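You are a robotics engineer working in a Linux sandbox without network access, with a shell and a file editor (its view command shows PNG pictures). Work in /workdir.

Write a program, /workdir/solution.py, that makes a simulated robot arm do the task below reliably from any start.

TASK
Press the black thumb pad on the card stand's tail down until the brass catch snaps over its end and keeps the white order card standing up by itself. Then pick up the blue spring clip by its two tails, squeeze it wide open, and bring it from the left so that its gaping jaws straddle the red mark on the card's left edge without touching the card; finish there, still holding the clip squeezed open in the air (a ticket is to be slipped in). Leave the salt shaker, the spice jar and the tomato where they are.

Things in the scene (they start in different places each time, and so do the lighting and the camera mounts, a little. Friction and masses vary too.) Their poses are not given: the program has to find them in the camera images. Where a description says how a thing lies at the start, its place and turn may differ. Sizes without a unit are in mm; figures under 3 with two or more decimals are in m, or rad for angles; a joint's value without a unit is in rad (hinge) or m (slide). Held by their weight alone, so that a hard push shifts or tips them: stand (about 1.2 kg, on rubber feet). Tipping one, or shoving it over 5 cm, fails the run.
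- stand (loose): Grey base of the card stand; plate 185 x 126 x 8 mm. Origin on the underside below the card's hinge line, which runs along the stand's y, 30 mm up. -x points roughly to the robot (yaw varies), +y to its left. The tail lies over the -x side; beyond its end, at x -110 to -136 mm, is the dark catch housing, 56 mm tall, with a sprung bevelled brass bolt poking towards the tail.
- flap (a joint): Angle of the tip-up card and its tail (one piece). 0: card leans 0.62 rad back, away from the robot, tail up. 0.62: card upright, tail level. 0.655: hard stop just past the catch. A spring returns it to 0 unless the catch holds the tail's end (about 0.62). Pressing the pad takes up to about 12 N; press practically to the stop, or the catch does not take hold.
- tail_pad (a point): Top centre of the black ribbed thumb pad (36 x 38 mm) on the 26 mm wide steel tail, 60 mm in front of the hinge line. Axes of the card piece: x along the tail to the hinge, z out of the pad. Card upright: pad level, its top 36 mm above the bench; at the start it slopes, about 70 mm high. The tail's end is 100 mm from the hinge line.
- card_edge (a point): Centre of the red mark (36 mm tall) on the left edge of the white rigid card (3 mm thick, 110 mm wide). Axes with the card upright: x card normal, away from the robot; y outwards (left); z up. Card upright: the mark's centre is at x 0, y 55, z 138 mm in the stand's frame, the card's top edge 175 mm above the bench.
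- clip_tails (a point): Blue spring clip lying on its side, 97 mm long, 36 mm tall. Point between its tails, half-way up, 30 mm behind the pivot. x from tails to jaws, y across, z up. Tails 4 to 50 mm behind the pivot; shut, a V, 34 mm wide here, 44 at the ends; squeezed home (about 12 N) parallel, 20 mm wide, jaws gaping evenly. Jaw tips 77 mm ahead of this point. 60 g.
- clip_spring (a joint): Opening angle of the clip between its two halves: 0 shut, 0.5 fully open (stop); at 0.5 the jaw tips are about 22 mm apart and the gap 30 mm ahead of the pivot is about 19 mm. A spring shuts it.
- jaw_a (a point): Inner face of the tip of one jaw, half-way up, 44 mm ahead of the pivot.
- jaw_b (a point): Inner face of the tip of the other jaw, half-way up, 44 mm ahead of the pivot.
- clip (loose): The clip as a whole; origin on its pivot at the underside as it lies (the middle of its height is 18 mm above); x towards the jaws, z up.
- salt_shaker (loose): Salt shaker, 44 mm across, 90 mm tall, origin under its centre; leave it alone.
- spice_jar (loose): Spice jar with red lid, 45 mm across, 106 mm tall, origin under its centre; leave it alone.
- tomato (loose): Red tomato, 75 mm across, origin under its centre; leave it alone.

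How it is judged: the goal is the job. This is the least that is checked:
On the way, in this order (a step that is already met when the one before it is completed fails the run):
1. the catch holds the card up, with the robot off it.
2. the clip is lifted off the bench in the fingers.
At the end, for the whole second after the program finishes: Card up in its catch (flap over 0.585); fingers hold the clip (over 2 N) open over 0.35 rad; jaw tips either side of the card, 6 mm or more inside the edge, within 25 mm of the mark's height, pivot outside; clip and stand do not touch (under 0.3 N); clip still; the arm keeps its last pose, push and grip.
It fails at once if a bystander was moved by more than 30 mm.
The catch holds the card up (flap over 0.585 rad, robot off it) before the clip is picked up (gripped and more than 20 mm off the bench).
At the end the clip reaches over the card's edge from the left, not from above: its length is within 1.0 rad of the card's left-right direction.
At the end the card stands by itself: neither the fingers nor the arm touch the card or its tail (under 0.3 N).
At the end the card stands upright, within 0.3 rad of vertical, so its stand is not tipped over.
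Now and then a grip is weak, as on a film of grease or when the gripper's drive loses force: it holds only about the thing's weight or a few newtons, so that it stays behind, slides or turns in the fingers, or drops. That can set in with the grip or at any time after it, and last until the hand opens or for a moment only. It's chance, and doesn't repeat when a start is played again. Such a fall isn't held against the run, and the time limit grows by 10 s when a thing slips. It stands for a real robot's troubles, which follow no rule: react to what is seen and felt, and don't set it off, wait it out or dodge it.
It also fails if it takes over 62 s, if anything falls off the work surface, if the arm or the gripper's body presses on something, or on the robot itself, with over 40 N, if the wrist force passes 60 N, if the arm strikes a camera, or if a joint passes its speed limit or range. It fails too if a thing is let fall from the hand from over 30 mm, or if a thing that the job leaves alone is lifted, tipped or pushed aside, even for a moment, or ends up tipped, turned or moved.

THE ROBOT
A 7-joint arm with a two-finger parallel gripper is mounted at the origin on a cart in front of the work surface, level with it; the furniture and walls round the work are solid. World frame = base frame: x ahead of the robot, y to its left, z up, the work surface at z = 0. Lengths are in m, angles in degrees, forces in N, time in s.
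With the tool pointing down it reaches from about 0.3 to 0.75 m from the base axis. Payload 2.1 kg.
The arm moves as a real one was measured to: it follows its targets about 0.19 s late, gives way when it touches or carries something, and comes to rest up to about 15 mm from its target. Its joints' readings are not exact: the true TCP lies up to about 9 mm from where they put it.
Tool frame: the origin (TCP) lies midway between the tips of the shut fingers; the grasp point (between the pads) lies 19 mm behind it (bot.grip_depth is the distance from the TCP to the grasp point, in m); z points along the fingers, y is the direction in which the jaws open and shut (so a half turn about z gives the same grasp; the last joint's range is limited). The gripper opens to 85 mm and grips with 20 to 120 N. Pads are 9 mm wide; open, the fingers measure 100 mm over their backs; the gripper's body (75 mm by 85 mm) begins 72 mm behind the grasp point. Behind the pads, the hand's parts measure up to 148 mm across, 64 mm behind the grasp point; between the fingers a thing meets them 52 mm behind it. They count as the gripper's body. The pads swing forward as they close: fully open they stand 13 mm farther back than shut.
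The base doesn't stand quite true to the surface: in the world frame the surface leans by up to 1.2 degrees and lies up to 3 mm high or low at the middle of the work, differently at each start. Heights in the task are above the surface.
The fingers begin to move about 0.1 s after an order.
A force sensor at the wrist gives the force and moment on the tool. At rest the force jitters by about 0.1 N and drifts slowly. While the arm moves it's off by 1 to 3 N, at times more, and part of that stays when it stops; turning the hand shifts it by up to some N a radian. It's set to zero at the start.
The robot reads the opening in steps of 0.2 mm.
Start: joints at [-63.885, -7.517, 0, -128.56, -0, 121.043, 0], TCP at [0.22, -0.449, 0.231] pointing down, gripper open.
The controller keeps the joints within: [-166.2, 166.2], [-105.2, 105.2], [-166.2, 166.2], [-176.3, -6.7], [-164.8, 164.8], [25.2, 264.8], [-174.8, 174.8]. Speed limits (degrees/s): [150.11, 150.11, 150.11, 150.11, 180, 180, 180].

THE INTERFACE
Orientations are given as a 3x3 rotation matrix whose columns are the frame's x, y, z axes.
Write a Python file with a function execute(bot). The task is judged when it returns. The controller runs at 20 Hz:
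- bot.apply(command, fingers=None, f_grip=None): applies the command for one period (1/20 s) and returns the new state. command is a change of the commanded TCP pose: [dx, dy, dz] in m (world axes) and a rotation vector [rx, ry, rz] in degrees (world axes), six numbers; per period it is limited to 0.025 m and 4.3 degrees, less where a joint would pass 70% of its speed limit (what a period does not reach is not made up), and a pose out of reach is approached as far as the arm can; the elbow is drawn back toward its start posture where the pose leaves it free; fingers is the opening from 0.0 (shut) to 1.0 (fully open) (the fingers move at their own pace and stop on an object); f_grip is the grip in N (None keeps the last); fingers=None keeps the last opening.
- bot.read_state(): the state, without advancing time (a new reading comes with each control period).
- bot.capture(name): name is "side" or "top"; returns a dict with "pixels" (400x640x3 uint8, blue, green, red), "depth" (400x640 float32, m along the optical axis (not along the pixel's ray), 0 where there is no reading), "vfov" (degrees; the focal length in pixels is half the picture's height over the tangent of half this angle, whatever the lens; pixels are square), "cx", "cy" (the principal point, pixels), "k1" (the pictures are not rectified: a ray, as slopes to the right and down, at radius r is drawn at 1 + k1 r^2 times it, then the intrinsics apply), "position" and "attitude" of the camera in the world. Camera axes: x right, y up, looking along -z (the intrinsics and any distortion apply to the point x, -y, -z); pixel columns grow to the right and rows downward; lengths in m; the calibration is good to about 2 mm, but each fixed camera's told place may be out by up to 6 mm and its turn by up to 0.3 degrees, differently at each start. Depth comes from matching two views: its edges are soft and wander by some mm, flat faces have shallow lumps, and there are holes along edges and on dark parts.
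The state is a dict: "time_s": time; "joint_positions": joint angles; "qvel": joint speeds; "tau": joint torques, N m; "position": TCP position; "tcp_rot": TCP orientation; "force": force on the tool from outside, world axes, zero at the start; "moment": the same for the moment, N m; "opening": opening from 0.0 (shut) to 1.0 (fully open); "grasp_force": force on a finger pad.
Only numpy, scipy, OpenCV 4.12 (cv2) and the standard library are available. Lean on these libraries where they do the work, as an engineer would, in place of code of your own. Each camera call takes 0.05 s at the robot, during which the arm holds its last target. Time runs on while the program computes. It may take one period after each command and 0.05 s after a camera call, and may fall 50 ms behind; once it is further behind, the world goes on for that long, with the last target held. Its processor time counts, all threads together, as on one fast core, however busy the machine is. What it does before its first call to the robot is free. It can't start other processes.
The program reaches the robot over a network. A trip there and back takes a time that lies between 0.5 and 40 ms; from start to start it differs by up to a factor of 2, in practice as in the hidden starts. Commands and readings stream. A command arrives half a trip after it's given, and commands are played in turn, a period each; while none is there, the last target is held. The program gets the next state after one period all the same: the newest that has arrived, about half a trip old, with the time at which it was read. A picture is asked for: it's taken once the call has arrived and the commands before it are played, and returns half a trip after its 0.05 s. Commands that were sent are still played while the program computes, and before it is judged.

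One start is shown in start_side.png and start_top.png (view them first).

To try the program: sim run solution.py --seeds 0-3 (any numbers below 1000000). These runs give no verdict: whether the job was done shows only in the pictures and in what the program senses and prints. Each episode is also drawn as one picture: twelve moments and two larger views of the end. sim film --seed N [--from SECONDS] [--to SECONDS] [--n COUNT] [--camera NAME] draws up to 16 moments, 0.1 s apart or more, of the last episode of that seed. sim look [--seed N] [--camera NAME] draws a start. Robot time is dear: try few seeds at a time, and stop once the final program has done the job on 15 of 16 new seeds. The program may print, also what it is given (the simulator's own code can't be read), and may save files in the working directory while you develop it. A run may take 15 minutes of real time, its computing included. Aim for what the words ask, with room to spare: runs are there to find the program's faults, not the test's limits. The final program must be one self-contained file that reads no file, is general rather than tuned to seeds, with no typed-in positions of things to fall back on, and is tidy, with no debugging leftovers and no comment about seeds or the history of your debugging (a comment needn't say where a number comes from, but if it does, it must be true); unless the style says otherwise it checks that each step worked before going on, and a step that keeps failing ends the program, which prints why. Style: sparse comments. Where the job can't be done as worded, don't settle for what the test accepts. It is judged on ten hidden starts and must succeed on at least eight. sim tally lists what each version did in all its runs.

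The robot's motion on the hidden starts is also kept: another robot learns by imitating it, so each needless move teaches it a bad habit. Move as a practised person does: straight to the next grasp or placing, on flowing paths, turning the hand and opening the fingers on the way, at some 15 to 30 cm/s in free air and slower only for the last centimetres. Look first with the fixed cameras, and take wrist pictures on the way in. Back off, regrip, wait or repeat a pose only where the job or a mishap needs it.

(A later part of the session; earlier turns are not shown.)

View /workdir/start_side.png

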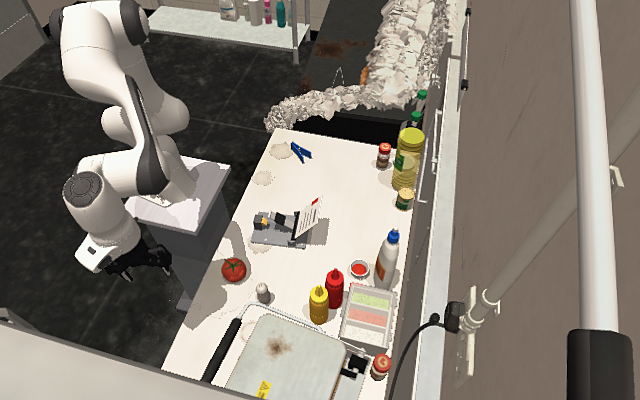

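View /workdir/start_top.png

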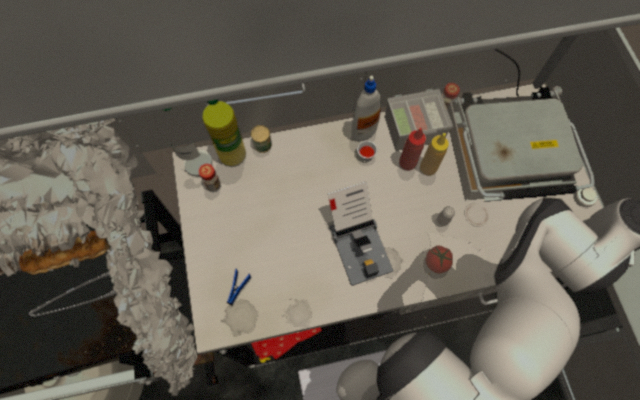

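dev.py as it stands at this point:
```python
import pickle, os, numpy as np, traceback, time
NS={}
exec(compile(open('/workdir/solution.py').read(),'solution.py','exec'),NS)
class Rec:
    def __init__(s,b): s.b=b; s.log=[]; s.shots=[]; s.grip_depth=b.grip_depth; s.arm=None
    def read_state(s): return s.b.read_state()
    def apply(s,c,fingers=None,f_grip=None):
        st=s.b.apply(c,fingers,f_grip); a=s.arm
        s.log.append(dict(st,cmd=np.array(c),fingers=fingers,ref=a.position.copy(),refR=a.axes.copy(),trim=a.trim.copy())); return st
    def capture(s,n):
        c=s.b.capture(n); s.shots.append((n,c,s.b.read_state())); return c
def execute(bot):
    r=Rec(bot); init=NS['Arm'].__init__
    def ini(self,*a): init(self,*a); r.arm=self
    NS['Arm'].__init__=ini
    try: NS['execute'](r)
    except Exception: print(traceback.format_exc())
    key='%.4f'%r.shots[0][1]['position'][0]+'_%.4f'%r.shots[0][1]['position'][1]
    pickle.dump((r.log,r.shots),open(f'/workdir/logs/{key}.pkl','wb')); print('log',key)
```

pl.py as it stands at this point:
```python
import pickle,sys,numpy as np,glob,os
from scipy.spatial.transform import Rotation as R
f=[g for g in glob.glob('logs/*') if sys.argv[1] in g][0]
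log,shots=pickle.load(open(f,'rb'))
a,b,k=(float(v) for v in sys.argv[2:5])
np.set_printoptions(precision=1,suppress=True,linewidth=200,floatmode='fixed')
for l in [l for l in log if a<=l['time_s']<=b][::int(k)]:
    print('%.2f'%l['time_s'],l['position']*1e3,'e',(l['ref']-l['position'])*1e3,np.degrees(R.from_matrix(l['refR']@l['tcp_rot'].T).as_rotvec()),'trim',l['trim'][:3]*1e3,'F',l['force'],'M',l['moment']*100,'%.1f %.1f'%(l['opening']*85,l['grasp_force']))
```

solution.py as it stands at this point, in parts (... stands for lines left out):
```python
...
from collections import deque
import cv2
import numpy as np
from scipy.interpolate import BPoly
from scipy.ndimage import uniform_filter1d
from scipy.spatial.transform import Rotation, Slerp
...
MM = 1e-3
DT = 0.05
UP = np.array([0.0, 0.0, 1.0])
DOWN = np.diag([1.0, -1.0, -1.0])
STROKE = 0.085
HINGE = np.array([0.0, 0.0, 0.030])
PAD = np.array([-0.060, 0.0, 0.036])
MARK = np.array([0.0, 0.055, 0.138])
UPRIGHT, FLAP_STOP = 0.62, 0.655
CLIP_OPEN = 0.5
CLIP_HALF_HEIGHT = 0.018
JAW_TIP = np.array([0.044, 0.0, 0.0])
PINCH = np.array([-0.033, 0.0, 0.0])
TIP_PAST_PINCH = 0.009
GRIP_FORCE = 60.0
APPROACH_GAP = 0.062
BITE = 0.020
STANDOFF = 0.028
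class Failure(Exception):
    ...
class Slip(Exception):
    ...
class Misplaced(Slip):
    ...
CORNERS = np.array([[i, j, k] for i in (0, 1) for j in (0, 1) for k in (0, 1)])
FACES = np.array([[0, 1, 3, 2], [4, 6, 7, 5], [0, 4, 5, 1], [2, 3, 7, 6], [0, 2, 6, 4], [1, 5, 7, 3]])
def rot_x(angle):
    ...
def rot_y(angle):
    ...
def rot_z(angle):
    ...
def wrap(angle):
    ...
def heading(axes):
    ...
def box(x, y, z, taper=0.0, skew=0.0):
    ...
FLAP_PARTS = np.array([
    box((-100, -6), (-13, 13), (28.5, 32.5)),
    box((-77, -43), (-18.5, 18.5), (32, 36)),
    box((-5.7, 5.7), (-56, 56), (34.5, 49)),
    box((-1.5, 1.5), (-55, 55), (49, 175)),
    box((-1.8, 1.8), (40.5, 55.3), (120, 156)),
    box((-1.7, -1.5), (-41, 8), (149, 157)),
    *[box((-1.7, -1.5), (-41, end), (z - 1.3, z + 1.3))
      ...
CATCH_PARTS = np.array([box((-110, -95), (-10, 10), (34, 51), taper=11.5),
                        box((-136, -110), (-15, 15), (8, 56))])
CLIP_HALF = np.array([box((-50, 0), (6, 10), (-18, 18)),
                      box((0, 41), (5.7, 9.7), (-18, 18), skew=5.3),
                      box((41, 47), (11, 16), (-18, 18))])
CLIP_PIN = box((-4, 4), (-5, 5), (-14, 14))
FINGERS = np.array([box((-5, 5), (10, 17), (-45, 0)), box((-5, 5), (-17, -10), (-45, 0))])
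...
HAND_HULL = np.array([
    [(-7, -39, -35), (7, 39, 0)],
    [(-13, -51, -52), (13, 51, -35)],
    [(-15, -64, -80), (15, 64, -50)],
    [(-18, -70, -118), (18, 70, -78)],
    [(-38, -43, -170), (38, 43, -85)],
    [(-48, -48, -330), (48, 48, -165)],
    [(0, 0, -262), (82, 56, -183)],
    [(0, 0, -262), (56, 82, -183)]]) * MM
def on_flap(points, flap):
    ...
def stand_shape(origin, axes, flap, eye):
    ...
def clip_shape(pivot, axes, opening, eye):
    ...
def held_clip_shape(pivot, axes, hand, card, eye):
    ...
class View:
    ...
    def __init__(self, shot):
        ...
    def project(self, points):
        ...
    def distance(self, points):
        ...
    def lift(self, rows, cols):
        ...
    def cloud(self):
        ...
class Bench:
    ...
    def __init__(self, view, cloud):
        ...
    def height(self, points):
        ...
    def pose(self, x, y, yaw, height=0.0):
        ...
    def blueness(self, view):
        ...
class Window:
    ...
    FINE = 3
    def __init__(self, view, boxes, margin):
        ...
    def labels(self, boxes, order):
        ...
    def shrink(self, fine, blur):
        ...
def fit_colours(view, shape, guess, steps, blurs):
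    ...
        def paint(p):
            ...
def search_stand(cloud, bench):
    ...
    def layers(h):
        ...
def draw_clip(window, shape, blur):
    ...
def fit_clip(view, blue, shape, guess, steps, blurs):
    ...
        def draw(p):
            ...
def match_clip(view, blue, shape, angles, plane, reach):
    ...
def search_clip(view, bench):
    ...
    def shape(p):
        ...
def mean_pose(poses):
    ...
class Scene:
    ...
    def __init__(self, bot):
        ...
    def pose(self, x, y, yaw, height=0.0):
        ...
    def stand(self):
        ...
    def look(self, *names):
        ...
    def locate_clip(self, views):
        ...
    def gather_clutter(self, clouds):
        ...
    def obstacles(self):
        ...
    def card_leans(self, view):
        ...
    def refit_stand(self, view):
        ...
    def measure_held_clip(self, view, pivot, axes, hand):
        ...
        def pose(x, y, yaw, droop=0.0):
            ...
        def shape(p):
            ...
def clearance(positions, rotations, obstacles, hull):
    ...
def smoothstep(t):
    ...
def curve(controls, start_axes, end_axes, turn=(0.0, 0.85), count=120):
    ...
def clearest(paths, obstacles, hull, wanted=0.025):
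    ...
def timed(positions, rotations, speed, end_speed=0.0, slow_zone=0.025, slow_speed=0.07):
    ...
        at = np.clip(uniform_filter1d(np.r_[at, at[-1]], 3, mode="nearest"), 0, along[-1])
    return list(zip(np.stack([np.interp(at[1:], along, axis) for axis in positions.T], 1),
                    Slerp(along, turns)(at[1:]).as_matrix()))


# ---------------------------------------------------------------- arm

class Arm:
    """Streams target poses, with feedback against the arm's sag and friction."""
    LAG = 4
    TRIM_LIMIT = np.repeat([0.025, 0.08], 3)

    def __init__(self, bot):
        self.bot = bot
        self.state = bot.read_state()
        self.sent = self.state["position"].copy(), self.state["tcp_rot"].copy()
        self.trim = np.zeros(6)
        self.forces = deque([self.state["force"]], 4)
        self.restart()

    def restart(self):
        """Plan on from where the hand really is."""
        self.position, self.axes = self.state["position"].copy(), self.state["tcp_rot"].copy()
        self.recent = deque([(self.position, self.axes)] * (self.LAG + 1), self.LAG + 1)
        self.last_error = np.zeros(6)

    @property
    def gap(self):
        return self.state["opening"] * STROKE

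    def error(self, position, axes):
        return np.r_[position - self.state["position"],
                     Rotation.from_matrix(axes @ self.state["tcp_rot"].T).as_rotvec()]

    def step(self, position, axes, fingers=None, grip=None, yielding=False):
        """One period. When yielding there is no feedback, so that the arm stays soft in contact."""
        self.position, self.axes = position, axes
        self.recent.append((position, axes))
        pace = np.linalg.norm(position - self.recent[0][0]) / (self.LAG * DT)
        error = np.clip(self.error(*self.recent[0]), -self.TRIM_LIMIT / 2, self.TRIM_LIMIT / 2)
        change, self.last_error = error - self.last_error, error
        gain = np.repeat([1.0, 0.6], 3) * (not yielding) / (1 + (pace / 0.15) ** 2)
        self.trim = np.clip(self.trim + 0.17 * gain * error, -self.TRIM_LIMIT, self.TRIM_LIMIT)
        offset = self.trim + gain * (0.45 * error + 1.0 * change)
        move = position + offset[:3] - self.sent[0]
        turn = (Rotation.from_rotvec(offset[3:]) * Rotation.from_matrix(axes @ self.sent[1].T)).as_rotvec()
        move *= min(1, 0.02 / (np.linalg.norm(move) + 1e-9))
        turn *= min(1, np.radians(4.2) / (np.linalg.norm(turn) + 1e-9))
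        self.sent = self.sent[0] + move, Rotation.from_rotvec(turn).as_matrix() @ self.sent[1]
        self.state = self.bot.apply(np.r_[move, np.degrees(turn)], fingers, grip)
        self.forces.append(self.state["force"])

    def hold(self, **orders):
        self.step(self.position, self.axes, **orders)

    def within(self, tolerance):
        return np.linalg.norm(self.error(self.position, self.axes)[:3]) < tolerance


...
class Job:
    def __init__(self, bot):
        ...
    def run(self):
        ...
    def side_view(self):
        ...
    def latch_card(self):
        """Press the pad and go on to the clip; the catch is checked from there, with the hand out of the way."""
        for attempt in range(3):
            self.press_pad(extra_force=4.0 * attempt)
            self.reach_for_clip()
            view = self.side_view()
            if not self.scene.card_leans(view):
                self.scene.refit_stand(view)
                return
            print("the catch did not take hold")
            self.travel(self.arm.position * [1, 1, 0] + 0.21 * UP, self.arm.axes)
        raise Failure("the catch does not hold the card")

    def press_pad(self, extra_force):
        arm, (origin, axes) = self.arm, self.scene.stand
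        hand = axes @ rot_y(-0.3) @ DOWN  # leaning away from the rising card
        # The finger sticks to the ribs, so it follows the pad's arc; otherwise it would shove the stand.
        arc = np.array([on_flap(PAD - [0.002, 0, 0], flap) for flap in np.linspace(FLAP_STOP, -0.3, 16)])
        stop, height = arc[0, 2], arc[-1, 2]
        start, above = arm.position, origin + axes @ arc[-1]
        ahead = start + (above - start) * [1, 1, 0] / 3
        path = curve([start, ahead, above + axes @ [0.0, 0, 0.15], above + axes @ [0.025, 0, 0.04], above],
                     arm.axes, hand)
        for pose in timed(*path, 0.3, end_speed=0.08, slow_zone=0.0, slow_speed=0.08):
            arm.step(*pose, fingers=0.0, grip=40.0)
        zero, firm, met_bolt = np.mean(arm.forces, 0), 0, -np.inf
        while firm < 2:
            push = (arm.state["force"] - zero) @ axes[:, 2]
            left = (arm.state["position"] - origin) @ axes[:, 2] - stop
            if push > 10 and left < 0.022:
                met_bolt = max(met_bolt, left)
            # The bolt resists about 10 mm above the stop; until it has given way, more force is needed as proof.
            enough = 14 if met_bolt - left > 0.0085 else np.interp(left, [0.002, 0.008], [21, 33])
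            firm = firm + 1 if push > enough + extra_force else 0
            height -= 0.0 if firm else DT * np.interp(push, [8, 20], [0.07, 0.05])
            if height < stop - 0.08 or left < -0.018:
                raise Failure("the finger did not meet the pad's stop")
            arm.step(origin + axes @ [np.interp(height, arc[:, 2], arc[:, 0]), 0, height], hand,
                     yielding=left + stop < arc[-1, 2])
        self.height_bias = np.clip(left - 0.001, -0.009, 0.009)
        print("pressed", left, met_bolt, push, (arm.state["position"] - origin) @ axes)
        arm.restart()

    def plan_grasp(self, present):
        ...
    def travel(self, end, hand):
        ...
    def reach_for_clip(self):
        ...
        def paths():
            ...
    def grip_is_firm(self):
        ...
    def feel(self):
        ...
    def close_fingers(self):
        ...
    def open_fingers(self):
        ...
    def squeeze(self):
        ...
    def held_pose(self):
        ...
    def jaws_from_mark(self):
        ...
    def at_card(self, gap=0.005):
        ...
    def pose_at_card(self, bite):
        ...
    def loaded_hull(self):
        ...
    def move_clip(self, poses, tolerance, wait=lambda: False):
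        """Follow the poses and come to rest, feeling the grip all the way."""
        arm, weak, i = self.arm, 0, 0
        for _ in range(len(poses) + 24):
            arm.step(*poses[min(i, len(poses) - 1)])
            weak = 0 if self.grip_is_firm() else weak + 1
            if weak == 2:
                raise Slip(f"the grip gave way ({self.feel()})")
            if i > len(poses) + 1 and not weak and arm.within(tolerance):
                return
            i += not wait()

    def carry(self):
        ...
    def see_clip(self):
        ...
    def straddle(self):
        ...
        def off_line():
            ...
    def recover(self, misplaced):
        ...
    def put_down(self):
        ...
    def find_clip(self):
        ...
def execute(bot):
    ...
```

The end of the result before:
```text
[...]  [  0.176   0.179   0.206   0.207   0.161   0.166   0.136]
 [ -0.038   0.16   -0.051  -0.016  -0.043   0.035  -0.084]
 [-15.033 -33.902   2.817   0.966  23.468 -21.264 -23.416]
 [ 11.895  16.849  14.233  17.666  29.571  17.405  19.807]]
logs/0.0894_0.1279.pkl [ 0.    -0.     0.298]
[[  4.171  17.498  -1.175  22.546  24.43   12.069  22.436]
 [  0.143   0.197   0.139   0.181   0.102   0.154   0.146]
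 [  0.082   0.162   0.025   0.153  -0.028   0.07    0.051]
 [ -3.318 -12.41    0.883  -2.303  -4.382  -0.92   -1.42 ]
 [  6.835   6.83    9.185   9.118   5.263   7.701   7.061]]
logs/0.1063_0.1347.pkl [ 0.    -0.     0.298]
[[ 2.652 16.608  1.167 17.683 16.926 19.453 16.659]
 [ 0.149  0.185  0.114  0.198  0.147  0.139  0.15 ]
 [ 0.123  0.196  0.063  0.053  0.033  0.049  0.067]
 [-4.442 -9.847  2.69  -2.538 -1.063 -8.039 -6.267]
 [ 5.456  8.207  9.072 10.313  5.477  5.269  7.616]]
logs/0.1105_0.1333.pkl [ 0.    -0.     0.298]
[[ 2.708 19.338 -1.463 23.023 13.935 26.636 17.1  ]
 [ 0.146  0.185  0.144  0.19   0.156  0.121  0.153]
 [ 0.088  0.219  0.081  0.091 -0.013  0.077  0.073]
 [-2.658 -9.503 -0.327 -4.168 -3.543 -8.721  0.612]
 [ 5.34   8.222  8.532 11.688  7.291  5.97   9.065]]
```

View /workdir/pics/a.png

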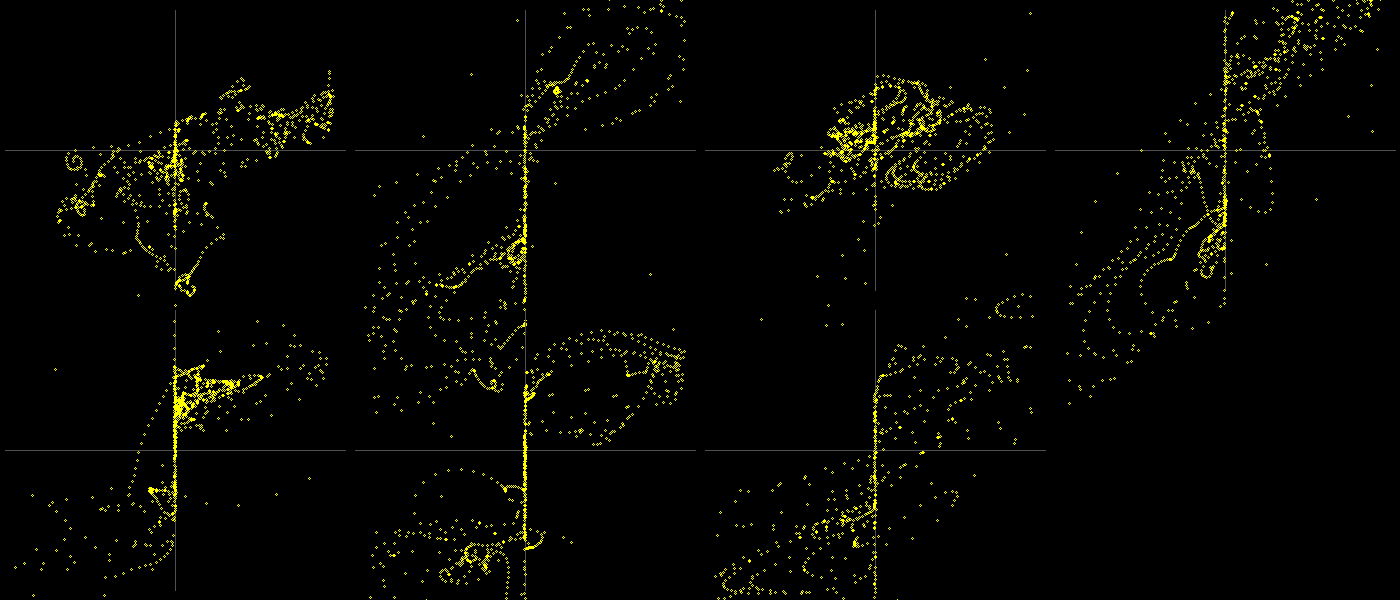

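```bash
cd /workdir; python3 - <<'E'
s=open('solution.py').read()
def rep(a,b):
    global s
    assert s.count(a)==1,a
    s=s.replace(a,b)
def between(a,b,new):
    global s
    i=s.index(a); j=s.index(b,i) if b else len(s)
    s=s[:i]+new+s[j:]
between("class Arm:","    def restart",'''def jacobian(joints, tip):
    links = [(0, 0.333, 0), (0, 0, -1), (0, 0.316, 1), (0.0825, 0, 1), (-0.0825, 0.384, -1), (0, 0, 1), (0.088, 0, 1)]
    axes, place, columns = np.eye(3), np.zeros(3), []
    for (offset, length, twist), angle in zip(links, np.radians(joints)):
        axes = axes @ rot_x(twist * np.pi / 2)
        place = place + axes @ [offset, 0, 0] + axes[:, 2] * length
        axes = axes @ rot_z(angle)
        columns.append(np.r_[np.cross(axes[:, 2], tip - place), axes[:, 2]])
    return np.array(columns).T


def difference(pose, other):
    return np.r_[pose[0] - other[0], Rotation.from_matrix(pose[1] @ other[1].T).as_rotvec()]


K = dict(i=0.12, p=0.25, e=0.008, v=0.0015, f=0.85, lp=0.6)
class Arm:
    """Streams target poses, making up for the arm's joint friction and sag."""
    LAG = 5
    TRIM_LIMIT = np.repeat([0.025, 0.08], 3)
    STICTION = np.array([4, 18, 3, 19, 17, 18, 18]) * 1e-3  # rad by which a target must lead before the joint moves
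    JOINT_STEP = np.radians([150, 150, 150, 150, 180, 180, 180]) * 0.55 * DT

    def __init__(self, bot):
        self.bot = bot
        self.state = bot.read_state()
        self.sent = self.state["position"].copy(), self.state["tcp_rot"].copy()
        self.trim, self.lead = np.zeros(6), np.zeros(7)
        self.forces = deque([self.state["force"]], 4)
        self.restart()

''')
rep("        self.last_error = np.zeros(6)\n","")
between("    def error(self","        self.state = self.bot.apply",'''    def step(self, position, axes, fingers=None, grip=None, yielding=False):
        """One period. When yielding there is no feedback, so that the arm stays soft in contact."""
        self.position, self.axes = position, axes
        self.recent.append((position, axes))
        to_hand = jacobian(self.state["joint_positions"], self.state["position"])
        to_joints = np.linalg.pinv(to_hand, rcond=0.01)
        advance = difference(self.recent[-2], self.recent[-4]) / 2
        error = difference(self.recent[0], (self.state["position"], self.state["tcp_rot"])) * (not yielding)
        error = np.clip(error, -self.TRIM_LIMIT / 2, self.TRIM_LIMIT / 2)
        gain = K["i"] / (1 + (np.linalg.norm(advance[:3]) / (0.15 * DT)) ** 2)
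        self.trim = np.clip(self.trim + gain * error, -self.TRIM_LIMIT, self.TRIM_LIMIT)
        wish = np.tanh(to_joints @ (advance / K["v"] + error / K["e"]))
        self.lead += K["lp"] * (K["f"] * self.STICTION * wish - self.lead)
        offset = self.trim + K["p"] * error + to_hand @ self.lead
        command = difference((position + offset[:3], Rotation.from_rotvec(offset[3:]).as_matrix() @ axes), self.sent)
        command /= max(1, np.linalg.norm(command[:3]) / 0.024, np.linalg.norm(command[3:]) / np.radians(4.2),
                       (abs(to_joints @ command) / self.JOINT_STEP).max())
        move, turn = command[:3], command[3:]
        self.sent = self.sent[0] + move, Rotation.from_rotvec(turn).as_matrix() @ self.sent[1]
''')
rep("return np.linalg.norm(self.error(self.position, self.axes)[:3]) < tolerance",'return np.linalg.norm(self.position - self.state["position"]) < tolerance')
open('solution.py','w').write(s)
E
cat > sur.py <<'E'
import solution as S,pickle,itertools
from solution import *
np.set_printoptions(precision=2,suppress=True,linewidth=200)
L=[(0,.333,0),(0,0,-1),(0,.316,1),(.0825,0,1),(-.0825,.384,-1),(0,0,1),(.088,0,1)]
def fk(q):
    A=np.eye(3);p=np.zeros(3)
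    for (a,d,al),t in zip(L,q): A=A@rot_x(al*np.pi/2);p=p+A@[a,0,d];A=A@rot_z(t)
    return p+A[:,2]*.298,A
class Sur:
    def __init__(s,fs,seed):
        s.q=np.radians([-63.885,-7.517,0,-128.56,0,121.043,0]);s.u=s.q.copy();s.v=np.zeros(7);s.T=fk(s.q);s.Q=deque([s.u.copy()]*12);s.t=0
        s.f=Arm.STICTION*fs*np.random.default_rng(seed).uniform(.85,1.15,7);s.b=np.array([3,10,0,3,3,7,2])*1e-3
    def read_state(s):
        p,A=fk(s.q);return dict(position=p,tcp_rot=A,joint_positions=np.degrees(s.q),force=np.zeros(3))
    def apply(s,c,*a):
        s.T=(s.T[0]+c[:3],Rotation.from_rotvec(np.radians(c[3:])).as_matrix()@s.T[1]);u0=s.u.copy()
        for _ in range(2): P=fk(s.u);s.u=s.u+np.linalg.pinv(jacobian(np.degrees(s.u),P[0]))@difference(s.T,P)
        m=np.array([.011,.019,.008,.012,.002,.006,.006]);b=np.array([.148,.185,.14,.19,.14,.14,.15])
        for k in range(10):
            s.Q.append(s.u.copy());u=s.Q.popleft();h=.005
            F=u+s.b-s.q;v=(s.v+h*F/m);dv=h*s.f/m;v=np.sign(v)*np.maximum(abs(v)-dv,0)/(1+h*b/m);s.v=v;s.q=s.q+h*v
        return s.read_state()
def test(fs,seed,show=False):
    a=Arm(Sur(fs,seed));E=[]
    def go(c,H,v,n,**k):
        e=[]
        ps=timed(*curve(c,a.axes,H),v,**k)
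        for p in ps+ps[-1:]*n: a.step(*p);e.append((a.recent[1][0]-a.state['position'])*1e3)
        e=np.array(e)
        if show: print(e[-24::2].T)
        return np.abs(e[-n-8:]).max()
    H=rot_y(-.3)@DOWN;t=np.array([.56,-.1,.08])
    E.append(go([a.position,t+[-.1,-.2,.15],t+[0,0,.15],t+[.025,0,.04],t],H,.3,0,end_speed=.08,slow_zone=0))
    E.append(go([t,t+[-.02,0,-.02],t+[-.024,0,-.045]],H,.07,4))
    g=np.array([.55,.25,.01]);E.append(go([a.position,a.position+.1*UP,g+.12*UP,g+.07*UP,g],DOWN,.28,8))
    e=np.array([.62,.04,.13]);H=rot_z(1.4)@DOWN;E.append(go([g,g+.1*UP,e+[0,.035,0],e],H,.27,4,slow_zone=0))
    l=e+[-.006,-.015,0];E.append(go([e,l,l,l,l+[-.006,-.035,0]],rot_z(1.33)@DOWN,.07,6))
    P=[]
    for _ in range(20): a.hold();P.append(a.state['position']*1e3)
    return E+[np.ptp(P,axis=0).max(),np.abs(P[-1]-a.position*1e3).max()]
if __name__=='__main__':
  base=dict(S.K)
  for ch in [{},dict(f=0),dict(f=1),dict(e=.004),dict(e=.016),dict(e=1),dict(p=0),dict(p=.5),dict(i=.06),dict(i=.2),dict(v=.0005),dict(v=.004),dict(lp=1),dict(lp=.4)]:
    S.K.update(base);S.K.update(ch);print(ch,*[np.array(test(fs,1)) for fs in(.7,1,1.3)])
E
OMP_NUM_THREADS=1 OPENBLAS_NUM_THREADS=1 python3 sur.py
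```

```text
{} [3.21 2.83 3.84 4.26 1.16 0.48 0.49] [6.37 3.7  3.77 6.2  2.14 0.52 0.42] [7.9  5.65 6.36 5.01 5.19 0.64 0.4 ]
{'f': 0} [7.06 5.87 8.17 6.31 4.01 0.56 0.36] [10.08  6.85 12.72  4.36  8.07  0.71  0.29] [15.57  7.84 17.55  5.23 12.83  1.72  0.41]
{'f': 1} [3.01 2.48 4.02 3.68 0.87 0.52 0.61] [5.36 3.55 3.88 6.07 1.79 0.47 0.47] [8.5  5.19 4.57 5.54 3.7  0.58 0.47]
{'e': 0.004} [4.17 3.17 3.53 3.56 2.21 0.7  0.2 ] [4.88 3.76 3.34 4.89 3.95 0.39 0.32] [7.42 5.78 6.2  4.14 5.6  0.54 0.37]
{'e': 0.016} [5.01 2.7  4.24 4.74 2.18 0.62 0.55] [8.48 4.14 4.36 7.44 4.   0.8  0.98] [7.92 5.51 6.73 5.87 4.47 1.03 0.87]
{'e': 1} [7.58 2.83 4.99 5.48 4.84 1.24 0.87] [9.79 4.42 5.69 9.   7.93 3.89 0.9 ] [7.89 5.3  8.04 7.   3.37 2.46 0.9 ]
{'p': 0} [3.96 2.64 3.44 5.19 1.19 0.55 0.48] [7.1  3.97 3.4  7.72 2.23 0.82 0.4 ] [6.74 6.   7.97 6.05 6.42 0.82 0.31]
{'p': 0.5} [2.56 2.8  3.97 3.86 1.14 0.6  0.31] [5.51 3.73 3.98 5.3  1.88 0.87 0.6 ] [8.57 5.42 5.33 4.2  4.09 0.98 0.66]
{'i': 0.06} [2.02 2.35 4.06 3.65 1.76 0.34 0.5 ] [5.44 4.49 4.76 4.8  3.17 0.65 0.57] [5.75 6.87 8.37 3.55 6.45 0.89 0.78]
{'i': 0.2} [4.36 3.84 4.3  3.69 0.91 0.68 0.5 ] [7.27 3.64 4.04 6.64 1.95 0.77 0.66] [10.17  6.72  3.78  7.25  3.34  0.75  0.86]
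{'v': 0.0005} [4.57 2.42 2.72 1.6  1.03 0.5  0.68] [8.07 3.62 3.01 5.06 3.26 0.27 0.99] [8.03 5.04 6.08 6.38 3.26 0.81 0.79]
{'v': 0.004} [3.07 4.2  4.37 4.19 2.67 0.86 0.28] [5.66 4.54 4.12 3.69 3.79 0.75 0.48] [7.75 6.67 7.76 4.03 7.39 0.62 0.49]
{'lp': 1} [3.51 2.38 4.16 4.16 1.47 0.82 0.41] [6.37 3.37 4.02 5.92 2.8  0.78 0.71] [7.78 5.53 6.48 4.61 5.73 0.73 0.62]
{'lp': 0.4} [3.4  3.26 3.52 4.48 0.82 0.51 0.49] [6.78 4.16 3.52 6.68 1.87 0.56 0.32] [8.08 5.88 6.59 5.37 4.77 0.63 0.2 ]
```

```bash
cd /workdir; python3 - <<'E'
s=open('solution.py').read()
def rep(a,b):
    global s
    assert s.count(a)==1,a
    s=s.replace(a,b)
rep('K = dict(i=0.12, p=0.25, e=0.008, v=0.0015, f=0.85, lp=0.6)\n','')
for k,v in dict(i=0.1,p=0.35,e=0.008,v=0.0008,f=0.95,lp=0.6).items(): rep(f'K["{k}"]',str(v))
rep("self.press_pad(extra_force=4.0 * attempt)","self.press_pad(outward=0.004 + 0.005 * attempt)")
rep("def press_pad(self, extra_force):\n",'def press_pad(self, outward):\n        """Press `outward` of the pad\'s centre, where the lever is longer, until the stop is felt."""\n')
rep("on_flap(PAD - [0.002, 0, 0], flap) for flap in np.linspace(FLAP_STOP, -0.3, 16)","on_flap(PAD - [outward, 0, 0], flap) for flap in np.linspace(FLAP_STOP, -0.15, 16)")
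rep("above + axes @ [0.0, 0, 0.15], above + axes @ [0.025, 0, 0.04], above]","above + axes @ [0.0, 0, 0.16], above + axes @ [0.018, 0, 0.04], above]")
rep("[0.002, 0.008], [21, 33])","[0.002, 0.008], [20, 26])")
rep("push > enough + extra_force","push > enough")
rep("np.interp(push, [8, 20], [0.07, 0.05])","np.interp(push, [8, 16], [0.07, 0.04])")
rep("yielding=left + stop < arc[-1, 2])","yielding=push > 3 or left < 0.025)")
rep("0.3, end_speed=0.08, slow_zone=0.0, slow_speed=0.08","0.3, end_speed=0.07, slow_zone=0.01")
rep("if i > len(poses) + 1 and not weak","if i > len(poses) + 2 and not weak")
open('solution.py','w').write(s)
E
sim run dev.py --seeds 3-5 | cut -c1-200;  python3 pl.py 0.1063 2.4 13 2 | cut -c1-130
```

```text
seed 3: ran (15.31 s, 0.69 s of it while the program computed)
  peaks (forces smoothed over 0.04 s; joint_speed as a share of its limit): {'wrist_N': 31.47, 'joint_speed': 0.46}
  printed:
    grasp 0.074470684 0.074470684 [0. 0.]
    pressed 0.010949485733776472 0.014458096477887053 28.27595958738051 [-0.05889431 -0.00121611  0.04431801]
    refit [ 0.00083843 -0.00043498 -0.00376937]
    refit [ 0.00036494 -0.00046245 -0.00627048]
    held [-0.00337907 -0.00325907 -0.0930948 ] 0.9093412671474176 [-0.00233602 -0.00062085 -0.12072518  0.03400214] 0.9012258822875419
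    miss [-0.00958255  0.02713827  0.00054516]
    refit [-0.00028003  0.00090711  0.01085932]
    held [-0.00262921  0.01003625  0.03941963] 0.8198722644624038 [-0.00181531 -0.00797469  0.03038941 -0.18165796] 0.8591476844569796
    miss [ 0.00045975 -0.00994972 -0.00102961]
    refit [-0.00012628  0.00102677  0.00380362]
    held [ 0.00234403 -0.00865641 -0.04904961] 0.8265484429378652 [ 0.00230158 -0.02100381 -0.03887418 -0.17152922] 0.8554216999553638
    miss [-0.00258047 -0.02891701 -0.00113619]
    refit [ 0.00013169 -0.00098568 -0.00359444]
    held [-0.00219959  0.0035444   0.02526116] 0.8270007044518541 [-0.00179763 -0.00966603  0.02693284 -0.1784432 ] 0.8400534145628438
    miss [-0.00070788 -0.01493743 -0.00043607]
    done: the card is latched and the open clip straddles the mark
    log 0.0638_0.1163
seed 4: ran (12.87 s, 0.31 s of it while the program computed)
  peaks (forces smoothed over 0.04 s; joint_speed as a share of its limit): {'wrist_N': 45.79, 'joint_speed': 0.45}
  printed:
    grasp 0.10997162 0.10997162 [0. 0.]
    pressed 0.0043651554063298265 0.01757555039175713 29.562269426622468 [-0.0580258  -0.00090332  0.03870581]
    refit [ 8.12140196e-05 -6.37791051e-04  2.40201915e-03]
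    refit [ 8.33960124e-05  6.28463585e-05 -5.22791829e-04]
    held [-0.00718096  0.00881246  0.0194577 ] 0.9357892703073559 [-0.00773297  0.01063595  0.01756559  0.02867605] 0.9327875808809789
    miss [-0.00671455  0.038612   -0.00110764]
    refit [ 0.00038495 -0.00057765 -0.00469676]
    held [-0.00097798  0.00120175  0.00395815] 0.9188805053380791 [-0.00092757  0.00053309  0.006969   -0.00378039] 0.9205080282436813
    miss [-0.0029345  -0.01818726 -0.00107709]
    done: the card is latched and the open clip straddles the mark
    log 0.1063_0.1347
seed 5: ran (12.7 s, 0.23 s of it while the program computed)
  peaks (forces smoothed over 0.04 s; joint_speed as a share of its limit): {'wrist_N': 32.42, 'joint_speed': 0.49}
  printed:
    grasp 1.0 1.0 [0. 0.]
    pressed 0.003897953846407974 0.01721277323603266 24.960922900952006 [-0.05749299 -0.0019302   0.03818703]
    refit [ 0.00255321 -0.00191184 -0.00261837]
    refit [0.00024325 0.00026688 0.0024441 ]
    held [-0.00712277  0.01146773  0.03162157] 0.9270616429830675 [-0.00665917  0.00907277  0.03662878 -0.0454396 ] 0.9387188926521242
    miss [-0.00217553  0.03977806 -0.00022453]
    refit [ 0.00045839 -0.00038155 -0.0020867 ]
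    held [ 0.00029504 -0.0007293   0.0048586 ] 0.9202046092387502 [ 0.00070036 -0.00469069  0.01873047 -0.09098138] 0.9376539868261339
    miss [ 0.00147849 -0.01984176 -0.00037656]
    done: the card is latched and the open clip straddles the mark
    log 0.0658_0.1072
seed 3 drawn, picture: /workdir/pics/film_23_3.png
seed 4 drawn, picture: /workdir/pics/film_23_4.png
seed 5 drawn, picture: /workdir/pics/film_23_5.png
3 run
2.43 [ 536.3 -137.8  164.5] e [ 22.3  19.4 -43.3] [0.7 0.5 0.1] trim [-2.9 -2.2  1.1] F [ 2.4 -1.2  0.7] M [11.3 30.3  1.5] 0.0 0.
2.53 [ 547.2 -125.7  145.2] e [ 13.7  11.4 -40.3] [ 0.6  0.4 -0.3] trim [-2.6 -2.2  0.6] F [ 1.7 -0.8  0.7] M [12.7 31.7  4.5] 0.0
2.63 [ 554.5 -116.4  124.3] e [  5.8   3.7 -31.5] [ 0.2  0.3 -0.4] trim [-2.2 -2.3  0.1] F [ 2.7 -0.9  1.5] M [11.4 21.9  3.3] 0.0
2.73 [ 553.9 -110.9  101.5] e [  4.7  -1.1 -16.2] [-0.3 -0.5 -0.3] trim [-1.6 -2.6 -0.2] F [ 3.2 -0.4 -0.1] M [12.8 32.9  3.2] 0.0
2.83 [ 550.7 -109.9   81.8] e [ 5.6 -1.5 -3.1] [-0.7 -1.3 -0.1] trim [-0.4 -3.1  0.7] F [ 2.5 -0.3  2.2] M [18.0 29.4  4.0] -0.0 1
2.93 [ 550.0 -111.2   71.7] e [-0.7  1.1  0.1] [-0.7 -1.2 -0.0] trim [ 1.1 -3.5  2.6] F [1.0 0.2 3.5] M [29.9 37.2  6.8] -0.0 1.4
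3.03 [ 549.2 -111.3   68.1] e [-5.1  2.3 -3.3] [-0.5 -0.9  0.0] trim [ 2.3 -3.6  4.4] F [ 0.3 -0.7  3.2] M [19.9 49.7  3.9] -0.0 1
3.13 [ 549.1 -111.1   68.0] e [ -8.9   3.0 -10.1] [-0.2 -0.2 -0.0] trim [ 3.1 -3.5  5.7] F [ 1.5 -0.5  4.5] M [ 4.4 20.5  1.9] -0.
3.23 [ 547.3 -110.7   65.7] e [-10.0   3.1 -14.8] [ 0.0  0.2 -0.0] trim [ 2.9 -3.4  5.8] F [ 6.0 -2.0  1.9] M [-18.7 -78.2   0.4] 
3.33 [ 544.4 -110.1   60.4] e [ -9.2   2.9 -16.4] [ 0.0  0.5 -0.0] trim [ 2.4 -3.1  5.6] F [ 6.8 -2.5  2.9] M [-22.1 -93.6   1.7] 
3.43 [ 541.0 -109.3   53.0] e [ -7.0   2.3 -16.0] [ 0.0  0.6 -0.0] trim [ 2.0 -3.0  5.4] F [ 6.4 -3.1  9.6] M [ -59.9 -170.0   -5.
3.53 [ 540.8 -109.3   51.0] e [ -7.1   2.3 -19.8] [ 0.2  1.1 -0.0] trim [ 2.0 -3.0  5.4] F [ 0.7 -1.0 14.5] M [-18.3 -41.3  -2.1] 
3.63 [ 540.9 -109.3   50.8] e [ -7.3   2.3 -24.4] [0.4 1.5 0.0] trim [ 2.0 -3.0  5.4] F [-1.3 -0.3 15.0] M [ 7.1 12.2  2.9] -0.0 7
3.73 [ 541.1 -109.4   50.8] e [ -7.6   2.4 -28.9] [0.5 1.6 0.0] trim [ 2.0 -3.0  5.4] F [-5.6  0.8 17.6] M [ 36.5 120.1   3.4] -0.
3.83 [ 541.2 -109.4   50.7] e [ -7.7   2.4 -32.8] [0.6 1.7 0.1] trim [ 2.0 -3.0  5.4] F [-7.7  1.5 20.3] M [ 40.8 154.6   3.8] -0.
3.93 [ 541.1 -109.3   50.5] e [ -7.7   2.3 -36.6] [0.7 1.8 0.1] trim [ 2.0 -3.0  5.4] F [-7.6  1.3 21.0] M [ 40.6 146.4   4.0] -0.
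4.03 [ 541.0 -109.3   50.2] e [ -7.7   2.3 -40.3] [0.8 2.0 0.0] trim [ 2.0 -3.0  5.4] F [-8.2  1.4 21.6] M [ 43.0 144.9   3.3] -0.
4.13 [ 540.9 -109.3   49.3] e [ -7.6   2.3 -43.4] [0.9 2.1 0.0] trim [ 2.0 -3.0  5.4] F [-9.3  1.4 23.7] M [ 46.5 160.4   4.1] -0.
4.23 [ 540.6 -109.2   48.3] e [ -7.4   2.2 -46.4] [ 0.9  2.3 -0.0] trim [ 2.0 -3.0  5.4] F [-7.0  1.3 19.1] M [ 50.7 154.8   7.2] 
4.33 [ 539.4 -109.0   40.4] e [ -6.3   1.9 -44.0] [ 0.8  2.1 -0.0] trim [ 2.0 -3.0  5.4] F [ 3.1 -1.2  4.7] M [-13.5 -27.5  -2.4] 
4.43 [ 539.6 -109.1   38.2] e [ -6.6   2.0 -45.3] [ 0.8  2.5 -0.0] trim [ 2.0 -3.0  5.4] F [-13.3   1.7  30.6] M [ 44.8 201.1   0.
4.53 [ 539.7 -109.1   38.4] e [-0.1  0.0  2.0] [ 0.0  0.0 -0.0] trim [ 2.0 -3.0  5.4] F [-13.2   2.5  30.1] M [ 49.3 208.5   1.6] 
4.63 [ 540.0 -109.1   39.7] e [-0.4  0.2  7.4] [ 0.1  0.2 -0.1] trim [ 2.0 -3.0  5.4] F [-7.8  1.5 14.8] M [ 51.9 207.6   1.9] -0.
4.73 [ 540.1 -109.3   43.1] e [-0.4  2.7 17.5] [ 0.2  0.3 -0.0] trim [ 1.9 -3.0  5.2] F [0.1 0.7 3.5] M [69.9 74.3 19.0] -0.0 2.1
4.83 [ 539.7 -109.8   48.6] e [ 0.1 15.1 28.8] [0.1 0.1 0.4] trim [ 1.9 -2.9  4.9] F [ 2.7 -1.4  0.4] M [ 6.9 44.2 -0.9] 0.0 0.0
4.93 [ 539.7 -108.1   57.6] e [ 0.5 35.9 32.9] [ 0.1 -0.2  0.7] trim [ 1.9 -2.9  4.9] F [ 1.4 -2.4 -0.7] M [ 2.3 44.8 -1.9] 0.0 0.
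5.03 [541.9 -97.6  71.2] e [-1.1 51.7 27.9] [0.2 0.3 0.7] trim [ 1.9 -2.8  5.1] F [ 1.6 -2.9 -0.6] M [-8.7 39.9 -4.7] 5.9 0.0
5.13 [544.0 -74.4  85.7] e [-2.8 55.2 19.1] [0.3 1.5 0.8] trim [ 1.7 -2.6  5.3] F [ 3.0 -1.0  0.6] M [-1.8 36.8 -1.3] 20.8 0.0
5.23 [544.5 -43.3  98.7] e [-2.8 50.6  9.8] [0.4 3.0 0.9] trim [ 1.6 -2.6  5.5] F [ 2.8 -1.6 -1.9] M [ 6.9 43.9  2.6] 35.7 0.0
5.33 [547.1 -12.4 111.9] e [-4.9 46.0 -1.1] [0.6 4.8 1.2] trim [ 1.4 -2.8  5.5] F [ 2.0 -1.7  0.6] M [13.1 36.8  3.0] 50.6 0.0
5.43 [548.4  13.0 121.6] e [-5.8 46.6 -9.7] [1.0 6.1 1.9] trim [ 1.1 -3.1  5.0] F [ 1.3 -0.8  0.4] M [10.3 25.9  2.9] 61.9 0.0
5.53 [543.8  35.3 122.4] e [ -0.7  50.2 -10.5] [1.1 6.0 2.4] trim [ 0.8 -3.3  4.4] F [ 2.5 -1.4 -0.8] M [ 2.7 27.9  3.2] 61.9 0.0
5.63 [538.2  58.2 118.1] e [ 5.3 53.3 -7.4] [1.2 5.4 2.4] trim [ 0.8 -3.4  3.9] F [ 2.8 -1.1  0.6] M [ 0.6 26.1  1.2] 61.9 0.0
5.73 [536.3  83.5 113.9] e [ 7.6 54.2 -5.9] [1.0 4.9 2.1] trim [ 1.0 -3.3  3.6] F [ 4.1 -2.5  1.3] M [ 2.1 17.4  1.5] 61.9 0.0
5.83 [537.5 110.1 111.5] e [ 6.8 54.1 -7.9] [0.6 4.4 2.1] trim [ 1.4 -3.2  3.6] F [ 2.5 -3.0  0.2] M [-0.6  8.3  2.4] 61.9 0.0
5.93 [539.5 136.9 109.6] e [  5.2  53.7 -13.1] [0.4 3.6 1.8] trim [ 1.6 -3.2  3.5] F [ 3.0 -2.4 -0.6] M [-0.3  2.8  3.1] 61.9 0.0
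6.03 [541.0 163.5 106.2] e [  3.9  51.0 -20.1] [0.3 2.3 1.0] trim [ 1.8 -3.1  3.4] F [ 3.9 -2.9  0.1] M [-1.9 -3.4  4.0] 61.9 0.0
6.13 [541.9 190.2  99.5] e [  3.1  42.4 -27.1] [0.1 1.2 0.2] trim [ 2.0 -3.1  3.3] F [ 3.7 -1.1 -0.8] M [-2.5 -0.2  3.5] 61.9 0.0
6.23 [542.8 215.4  89.3] e [  2.2  27.8 -32.1] [-0.3  0.7 -0.2] trim [ 2.1 -3.1  3.1] F [ 3.3 -0.8 -0.0] M [ 4.3 -5.3  3.9] 61.9 0
6.33 [542.9 235.0  76.4] e [  1.9  12.7 -32.0] [-0.4  0.4 -0.3] trim [ 2.3 -3.2  2.8] F [1.7 0.1 0.0] M [ 9.5 -7.2  4.8] 61.9 0.0
6.43 [543.4 245.8  61.2] e [  1.3   3.3 -25.9] [-0.4  0.3 -0.2] trim [ 2.6 -3.5  2.3] F [ 2.2 -0.4 -1.3] M [ 9.1 -5.9  4.5] 61.9 0
6.53 [544.4 248.4  46.1] e [  0.3   1.3 -17.8] [-0.3  0.1  0.0] trim [ 2.8 -3.9  1.8] F [ 4.2 -0.8 -1.0] M [ 5.0 -7.1  2.2] 61.9 0
6.63 [545.2 246.9  33.4] e [ -0.7   3.1 -12.1] [-0.2 -0.1  0.2] trim [ 2.8 -3.9  1.6] F [ 3.5 -1.6 -0.6] M [-2.9 -8.5  5.4] 61.9 0
6.73 [545.0 244.9  23.7] e [-0.5  5.2 -8.3] [-0.1 -0.3  0.4] trim [ 2.7 -3.3  2.1] F [ 3.0 -0.5 -0.7] M [-4.2 -9.2  4.6] 61.9 0.0
6.83 [544.0 244.6  16.5] e [ 0.4  5.5 -4.3] [ 0.0 -0.4  0.3] trim [ 2.7 -2.4  2.9] F [ 3.7 -1.5 -0.7] M [-4.3 -8.7  4.5] 61.9 0.0
6.93 [543.2 246.0  12.0] e [ 1.2  4.0 -1.1] [ 0.1 -0.4  0.1] trim [ 2.8 -1.4  3.8] F [ 4.1 -0.7  0.1] M [-3.4 -7.5  4.2] 61.9 0.0
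7.09 [543.0 249.0  10.2] e [1.3 1.1 0.7] [ 0.1 -0.1 -0.2] trim [ 3.1 -0.8  4.5] F [ 2.9 -1.7 -0.2] M [-1.3 -5.4  3.4] 61.9 0.0
7.19 [544.3 250.0  11.2] e [ 0.0  0.1 -0.2] [ 0.1  0.1 -0.3] trim [ 3.3 -0.7  4.7] F [ 3.1 -1.6 -0.3] M [ 2.3 -3.6  3.0] 56.0 0.0
7.29 [546.9 249.7  12.7] e [-2.5  0.4 -1.7] [ 0.1  0.3 -0.2] trim [ 3.2 -0.7  4.6] F [ 3.9 -1.5  0.5] M [ 0.2 -8.6  4.9] 41.3 0.0
7.39 [548.5 248.3  13.6] e [-4.1  1.7 -2.6] [ 0.1  0.4 -0.0] trim [ 3.2 -0.7  4.6] F [ 3.7 -1.7  0.7] M [ -2.1 -11.1   2.4] 26.4 9
7.49 [549.5 247.5  14.6] e [-5.2  2.5 -3.6] [0.2 0.6 0.0] trim [ 3.2 -0.7  4.6] F [ 3.6 -1.4  0.4] M [  2.6 -14.0   3.7] 16.2 61.2
7.59 [549.5 247.3  14.4] e [-5.1  2.7 -1.8] [0.3 0.6 0.0] trim [ 2.7 -0.4  4.2] F [ 3.5 -1.9  2.2] M [ -6.6 -11.1   3.2] 16.2 61.5
7.69 [549.3 247.6  14.3] e [-4.7  2.0  4.9] [0.3 0.6 0.1] trim [1.7 0.1 3.6] F [ 4.4 -2.2  3.9] M [-24.6 -20.5   5.7] 16.2 61.7
7.79 [547.3 248.4  14.6] e [-1.3 -1.4 17.8] [0.2 0.2 0.4] trim [1.0 0.4 3.1] F [ 4.0 -1.7 -0.8] M [-0.5 -9.2  3.0] 16.2 61.2
7.89 [544.6 248.2  17.4] e [ 5.6 -9.0 33.2] [ 0.2 -0.4  0.9] trim [0.8 0.6 2.9] F [ 3.8 -0.7 -1.8] M [ 3.4 -5.8  3.5] 16.2 61.2
7.99 [544.9 245.2  27.0] e [ 11.8 -18.5  40.1] [ 0.4 -0.6  4.3] trim [0.8 0.7 3.1] F [ 2.4  0.5 -2.4] M [ 4.9 -6.0  2.7] 16.2 61.2
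8.09 [550.3 238.3  44.4] e [ 12.9 -23.8  34.0] [ 0.5 -0.2  8.1] trim [0.9 0.8 3.5] F [ 2.2 -2.6 -3.1] M [5.2 1.6 1.0] 16.2 61.2
8.19 [562.1 228.2  67.5] e [  7.0 -25.2  19.3] [ 0.5  0.7 10.3] trim [0.8 0.8 4.0] F [ 3.2 -3.7 -0.5] M [ 5.6 -6.5  4.1] 16.2 61.2
8.29 [574.2 215.3  89.3] e [  0.3 -23.1   4.2] [ 0.4  1.6 11.8] trim [0.1 0.7 3.7] F [ 4.8 -0.4  1.4] M [  1.4 -12.8   4.6] 16.2 6
8.39 [581.2 200.7 103.1] e [ -1.4 -19.0  -4.1] [ 0.4  1.8 13.0] trim [-1.2  0.7  2.4] F [ 2.7 -0.6  0.3] M [ -3.4 -11.9   4.6] 16.
8.49 [583.2 187.6 107.8] e [  1.7 -16.3  -3.9] [ 0.3  1.3 13.9] trim [-2.5  1.0  0.9] F [ 3.2 -0.6 -0.1] M [-5.9 -5.8  5.0] 16.2 6
8.59 [585.0 177.0 108.5] e [  5.0 -16.2  -0.2] [ 0.2  0.9 14.1] trim [-3.4  1.6 -0.5] F [ 4.0 -2.3 -1.7] M [-2.6 -6.1  5.3] 16.2 6
8.69 [586.6 167.4 109.1] e [  8.4 -17.2   3.2] [ 0.3  0.5 14.0] trim [-4.0  2.1 -1.5] F [ 6.0 -0.5 -1.1] M [ -1.6 -10.3   5.4] 16.
8.79 [587.6 157.6 108.8] e [ 12.5 -18.6   7.2] [ 0.4  0.1 13.6] trim [-4.0  2.5 -2.0] F [ 5.7  0.2 -0.3] M [ 1.4 -9.0  5.0] 16.2 6
8.89 [590.4 147.6 108.7] e [ 15.1 -20.3  10.7] [ 0.5 -0.3 13.2] trim [-3.7  2.9 -1.9] F [ 6.0  1.1 -0.8] M [ 2.3 -8.8  5.5] 16.2 6
8.99 [595.3 136.8 110.2] e [ 15.7 -22.2  12.6] [ 0.4 -0.4 12.8] trim [-3.2  3.2 -1.4] F [ 6.3  0.4 -1.4] M [  2.9 -11.5   7.0] 16.
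9.09 [601.6 124.8 113.7] e [ 14.9 -23.4  12.1] [ 0.3 -0.4 11.7] trim [-2.7  3.4 -0.8] F [6.2 0.2 0.7] M [  2.1 -15.3   7.3] 16.2 6
9.19 [607.9 111.8 118.1] e [ 13.8 -23.8  10.4] [ 0.2 -0.4  9.9] trim [-2.3  3.7 -0.3] F [ 5.3  1.4 -0.2] M [  2.2 -15.6   8.3] 16.
9.29 [613.6  98.6 122.2] e [ 12.9 -24.1   8.5] [ 0.1 -0.4  7.3] trim [-2.0  4.0  0.2] F [ 7.7  1.3 -0.4] M [ -1.0 -15.4   5.9] 16.
9.39 [618.6  85.7 125.4] e [ 11.6 -23.9   7.0] [ 0.0 -0.4  4.1] trim [-1.7  4.2  0.5] F [ 6.8  1.8 -0.4] M [  2.4 -15.3   8.3] 16.
9.49 [623.1  72.9 127.4] e [  9.1 -21.0   6.0] [-0.1 -0.4  1.8] trim [-1.3  4.5  0.9] F [ 7.1  2.0 -0.5] M [  1.9 -15.1   6.7] 16.
9.59 [627.1  60.1 128.8] e [  5.7 -15.0   5.0] [-0.0 -0.4  0.9] trim [-0.9  4.7  1.4] F [ 6.1  1.0 -0.1] M [  0.2 -14.9   6.8] 16.
9.69 [631.2  49.4 131.2] e [ 1.3 -7.7  2.7] [ 0.0 -0.1  0.5] trim [-0.4  5.0  2.0] F [ 6.5  0.5 -0.4] M [ -5.7 -10.8   7.6] 16.2 6
9.79 [635.4  42.9 134.8] e [-3.0 -1.9 -0.9] [0.1 0.3 0.2] trim [-0.4  5.5  2.2] F [7.2 0.3 0.3] M [ -3.5 -21.8   8.6] 16.2 61.2
9.89 [635.7  41.0 135.4] e [-3.3 -0.0 -1.5] [ 0.1  0.4 -0.0] trim [-1.0  5.9  2.0] F [ 6.4  1.0 -0.3] M [ -1.7 -19.2   7.3] 16.2 6
9.99 [633.2  42.0 133.9] e [-0.8 -1.0  0.1] [ 0.1 -0.0 -0.1] trim [-1.5  6.0  1.8] F [6.4 1.4 0.0] M [  0.6 -15.9   8.3] 16.2 61.2
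10.14 [630.0  44.6 131.2] e [ 2.8 -7.1  2.7] [-0.1 -0.4 -0.2] trim [-1.3  5.5  2.1] F [ 6.5  2.2 -1.2] M [  7.1 -13.4   6.8] 16.2 
10.24 [630.3  43.4 131.5] e [  3.2 -12.2   2.5] [-0.0 -0.4 -0.4] trim [-0.8  4.8  2.6] F [ 6.5  3.3 -1.3] M [ 10.6 -13.3   8.3] 16
10.34 [632.8  37.9 133.3] e [  1.5 -13.3   0.7] [ 0.1 -0.2 -0.6] trim [-0.6  4.5  2.9] F [ 6.4  1.8 -1.6] M [  5.0 -13.4   8.4] 16
10.44 [635.8  30.7 135.6] e [ -1.3 -12.7  -1.6] [ 0.0  0.1 -0.5] trim [-0.7  4.4  3.0] F [ 6.6  2.1 -0.6] M [  0.9 -17.3   8.3] 16
10.54 [636.5  23.7 135.9] e [ -3.0 -12.2  -1.8] [-0.1  0.2 -0.3] trim [-1.1  4.5  2.6] F [ 6.2  1.4 -0.9] M [  2.0 -16.0   8.4] 16
10.64 [635.7  17.2 134.9] e [ -3.4 -11.1  -0.8] [-0.1  0.0 -0.1] trim [-1.4  4.7  2.4] F [ 6.3  1.1 -0.8] M [  1.1 -15.9   7.4] 16
10.74 [634.8  11.3 133.8] e [-3.4 -9.9  0.3] [-0.0 -0.1 -0.0] trim [-1.6  4.8  2.3] F [ 6.2  0.5 -1.2] M [  0.7 -12.0   7.3] 16.2 
10.84 [634.1   6.2 133.3] e [-3.7 -9.5  0.9] [ 0.1 -0.2 -0.0] trim [-1.9  4.8  2.3] F [ 6.7  1.2 -1.1] M [  0.6 -14.0   7.4] 16.2 
10.94 [633.2   1.7 133.4] e [-3.8 -9.7  0.8] [ 0.1 -0.2 -0.0] trim [-2.2  4.8  2.5] F [ 6.9  1.9 -0.7] M [  3.0 -16.3   7.1] 16.2 
11.04 [631.8  -2.6 133.9] e [-3.4 -9.9  0.3] [ 0.0 -0.3 -0.0] trim [-2.5  4.8  2.6] F [ 6.2  2.1 -0.5] M [  3.7 -16.6   6.6] 16.2 
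11.14 [630.5  -7.3 134.6] e [-2.7 -8.1 -0.4] [-0.0 -0.2 -0.0] trim [-2.8  4.6  2.6] F [ 6.9  1.8 -0.4] M [  0.9 -15.7   7.4] 16.2 
11.24 [629.2 -11.9 135.0] e [-1.6 -4.2 -0.8] [ 0.0 -0.2 -0.0] trim [-3.0  4.5  2.5] F [ 5.8  1.4 -0.6] M [ -1.7 -15.1   8.3] 16.2 
11.34 [628.0 -15.2 134.9] e [-0.4 -1.0 -0.6] [ 0.1 -0.2 -0.1] trim [-3.1  4.4  2.3] F [ 5.9  1.3 -0.8] M [ -2.8 -15.7   8.6] 16.2 
11.44 [626.7 -15.8 133.7] e [ 1.0 -0.4  0.6] [ 0.1 -0.3 -0.1] trim [-3.1  4.4  2.3] F [ 6.3  2.1 -0.7] M [  1.8 -14.6   6.8] 16.2
```

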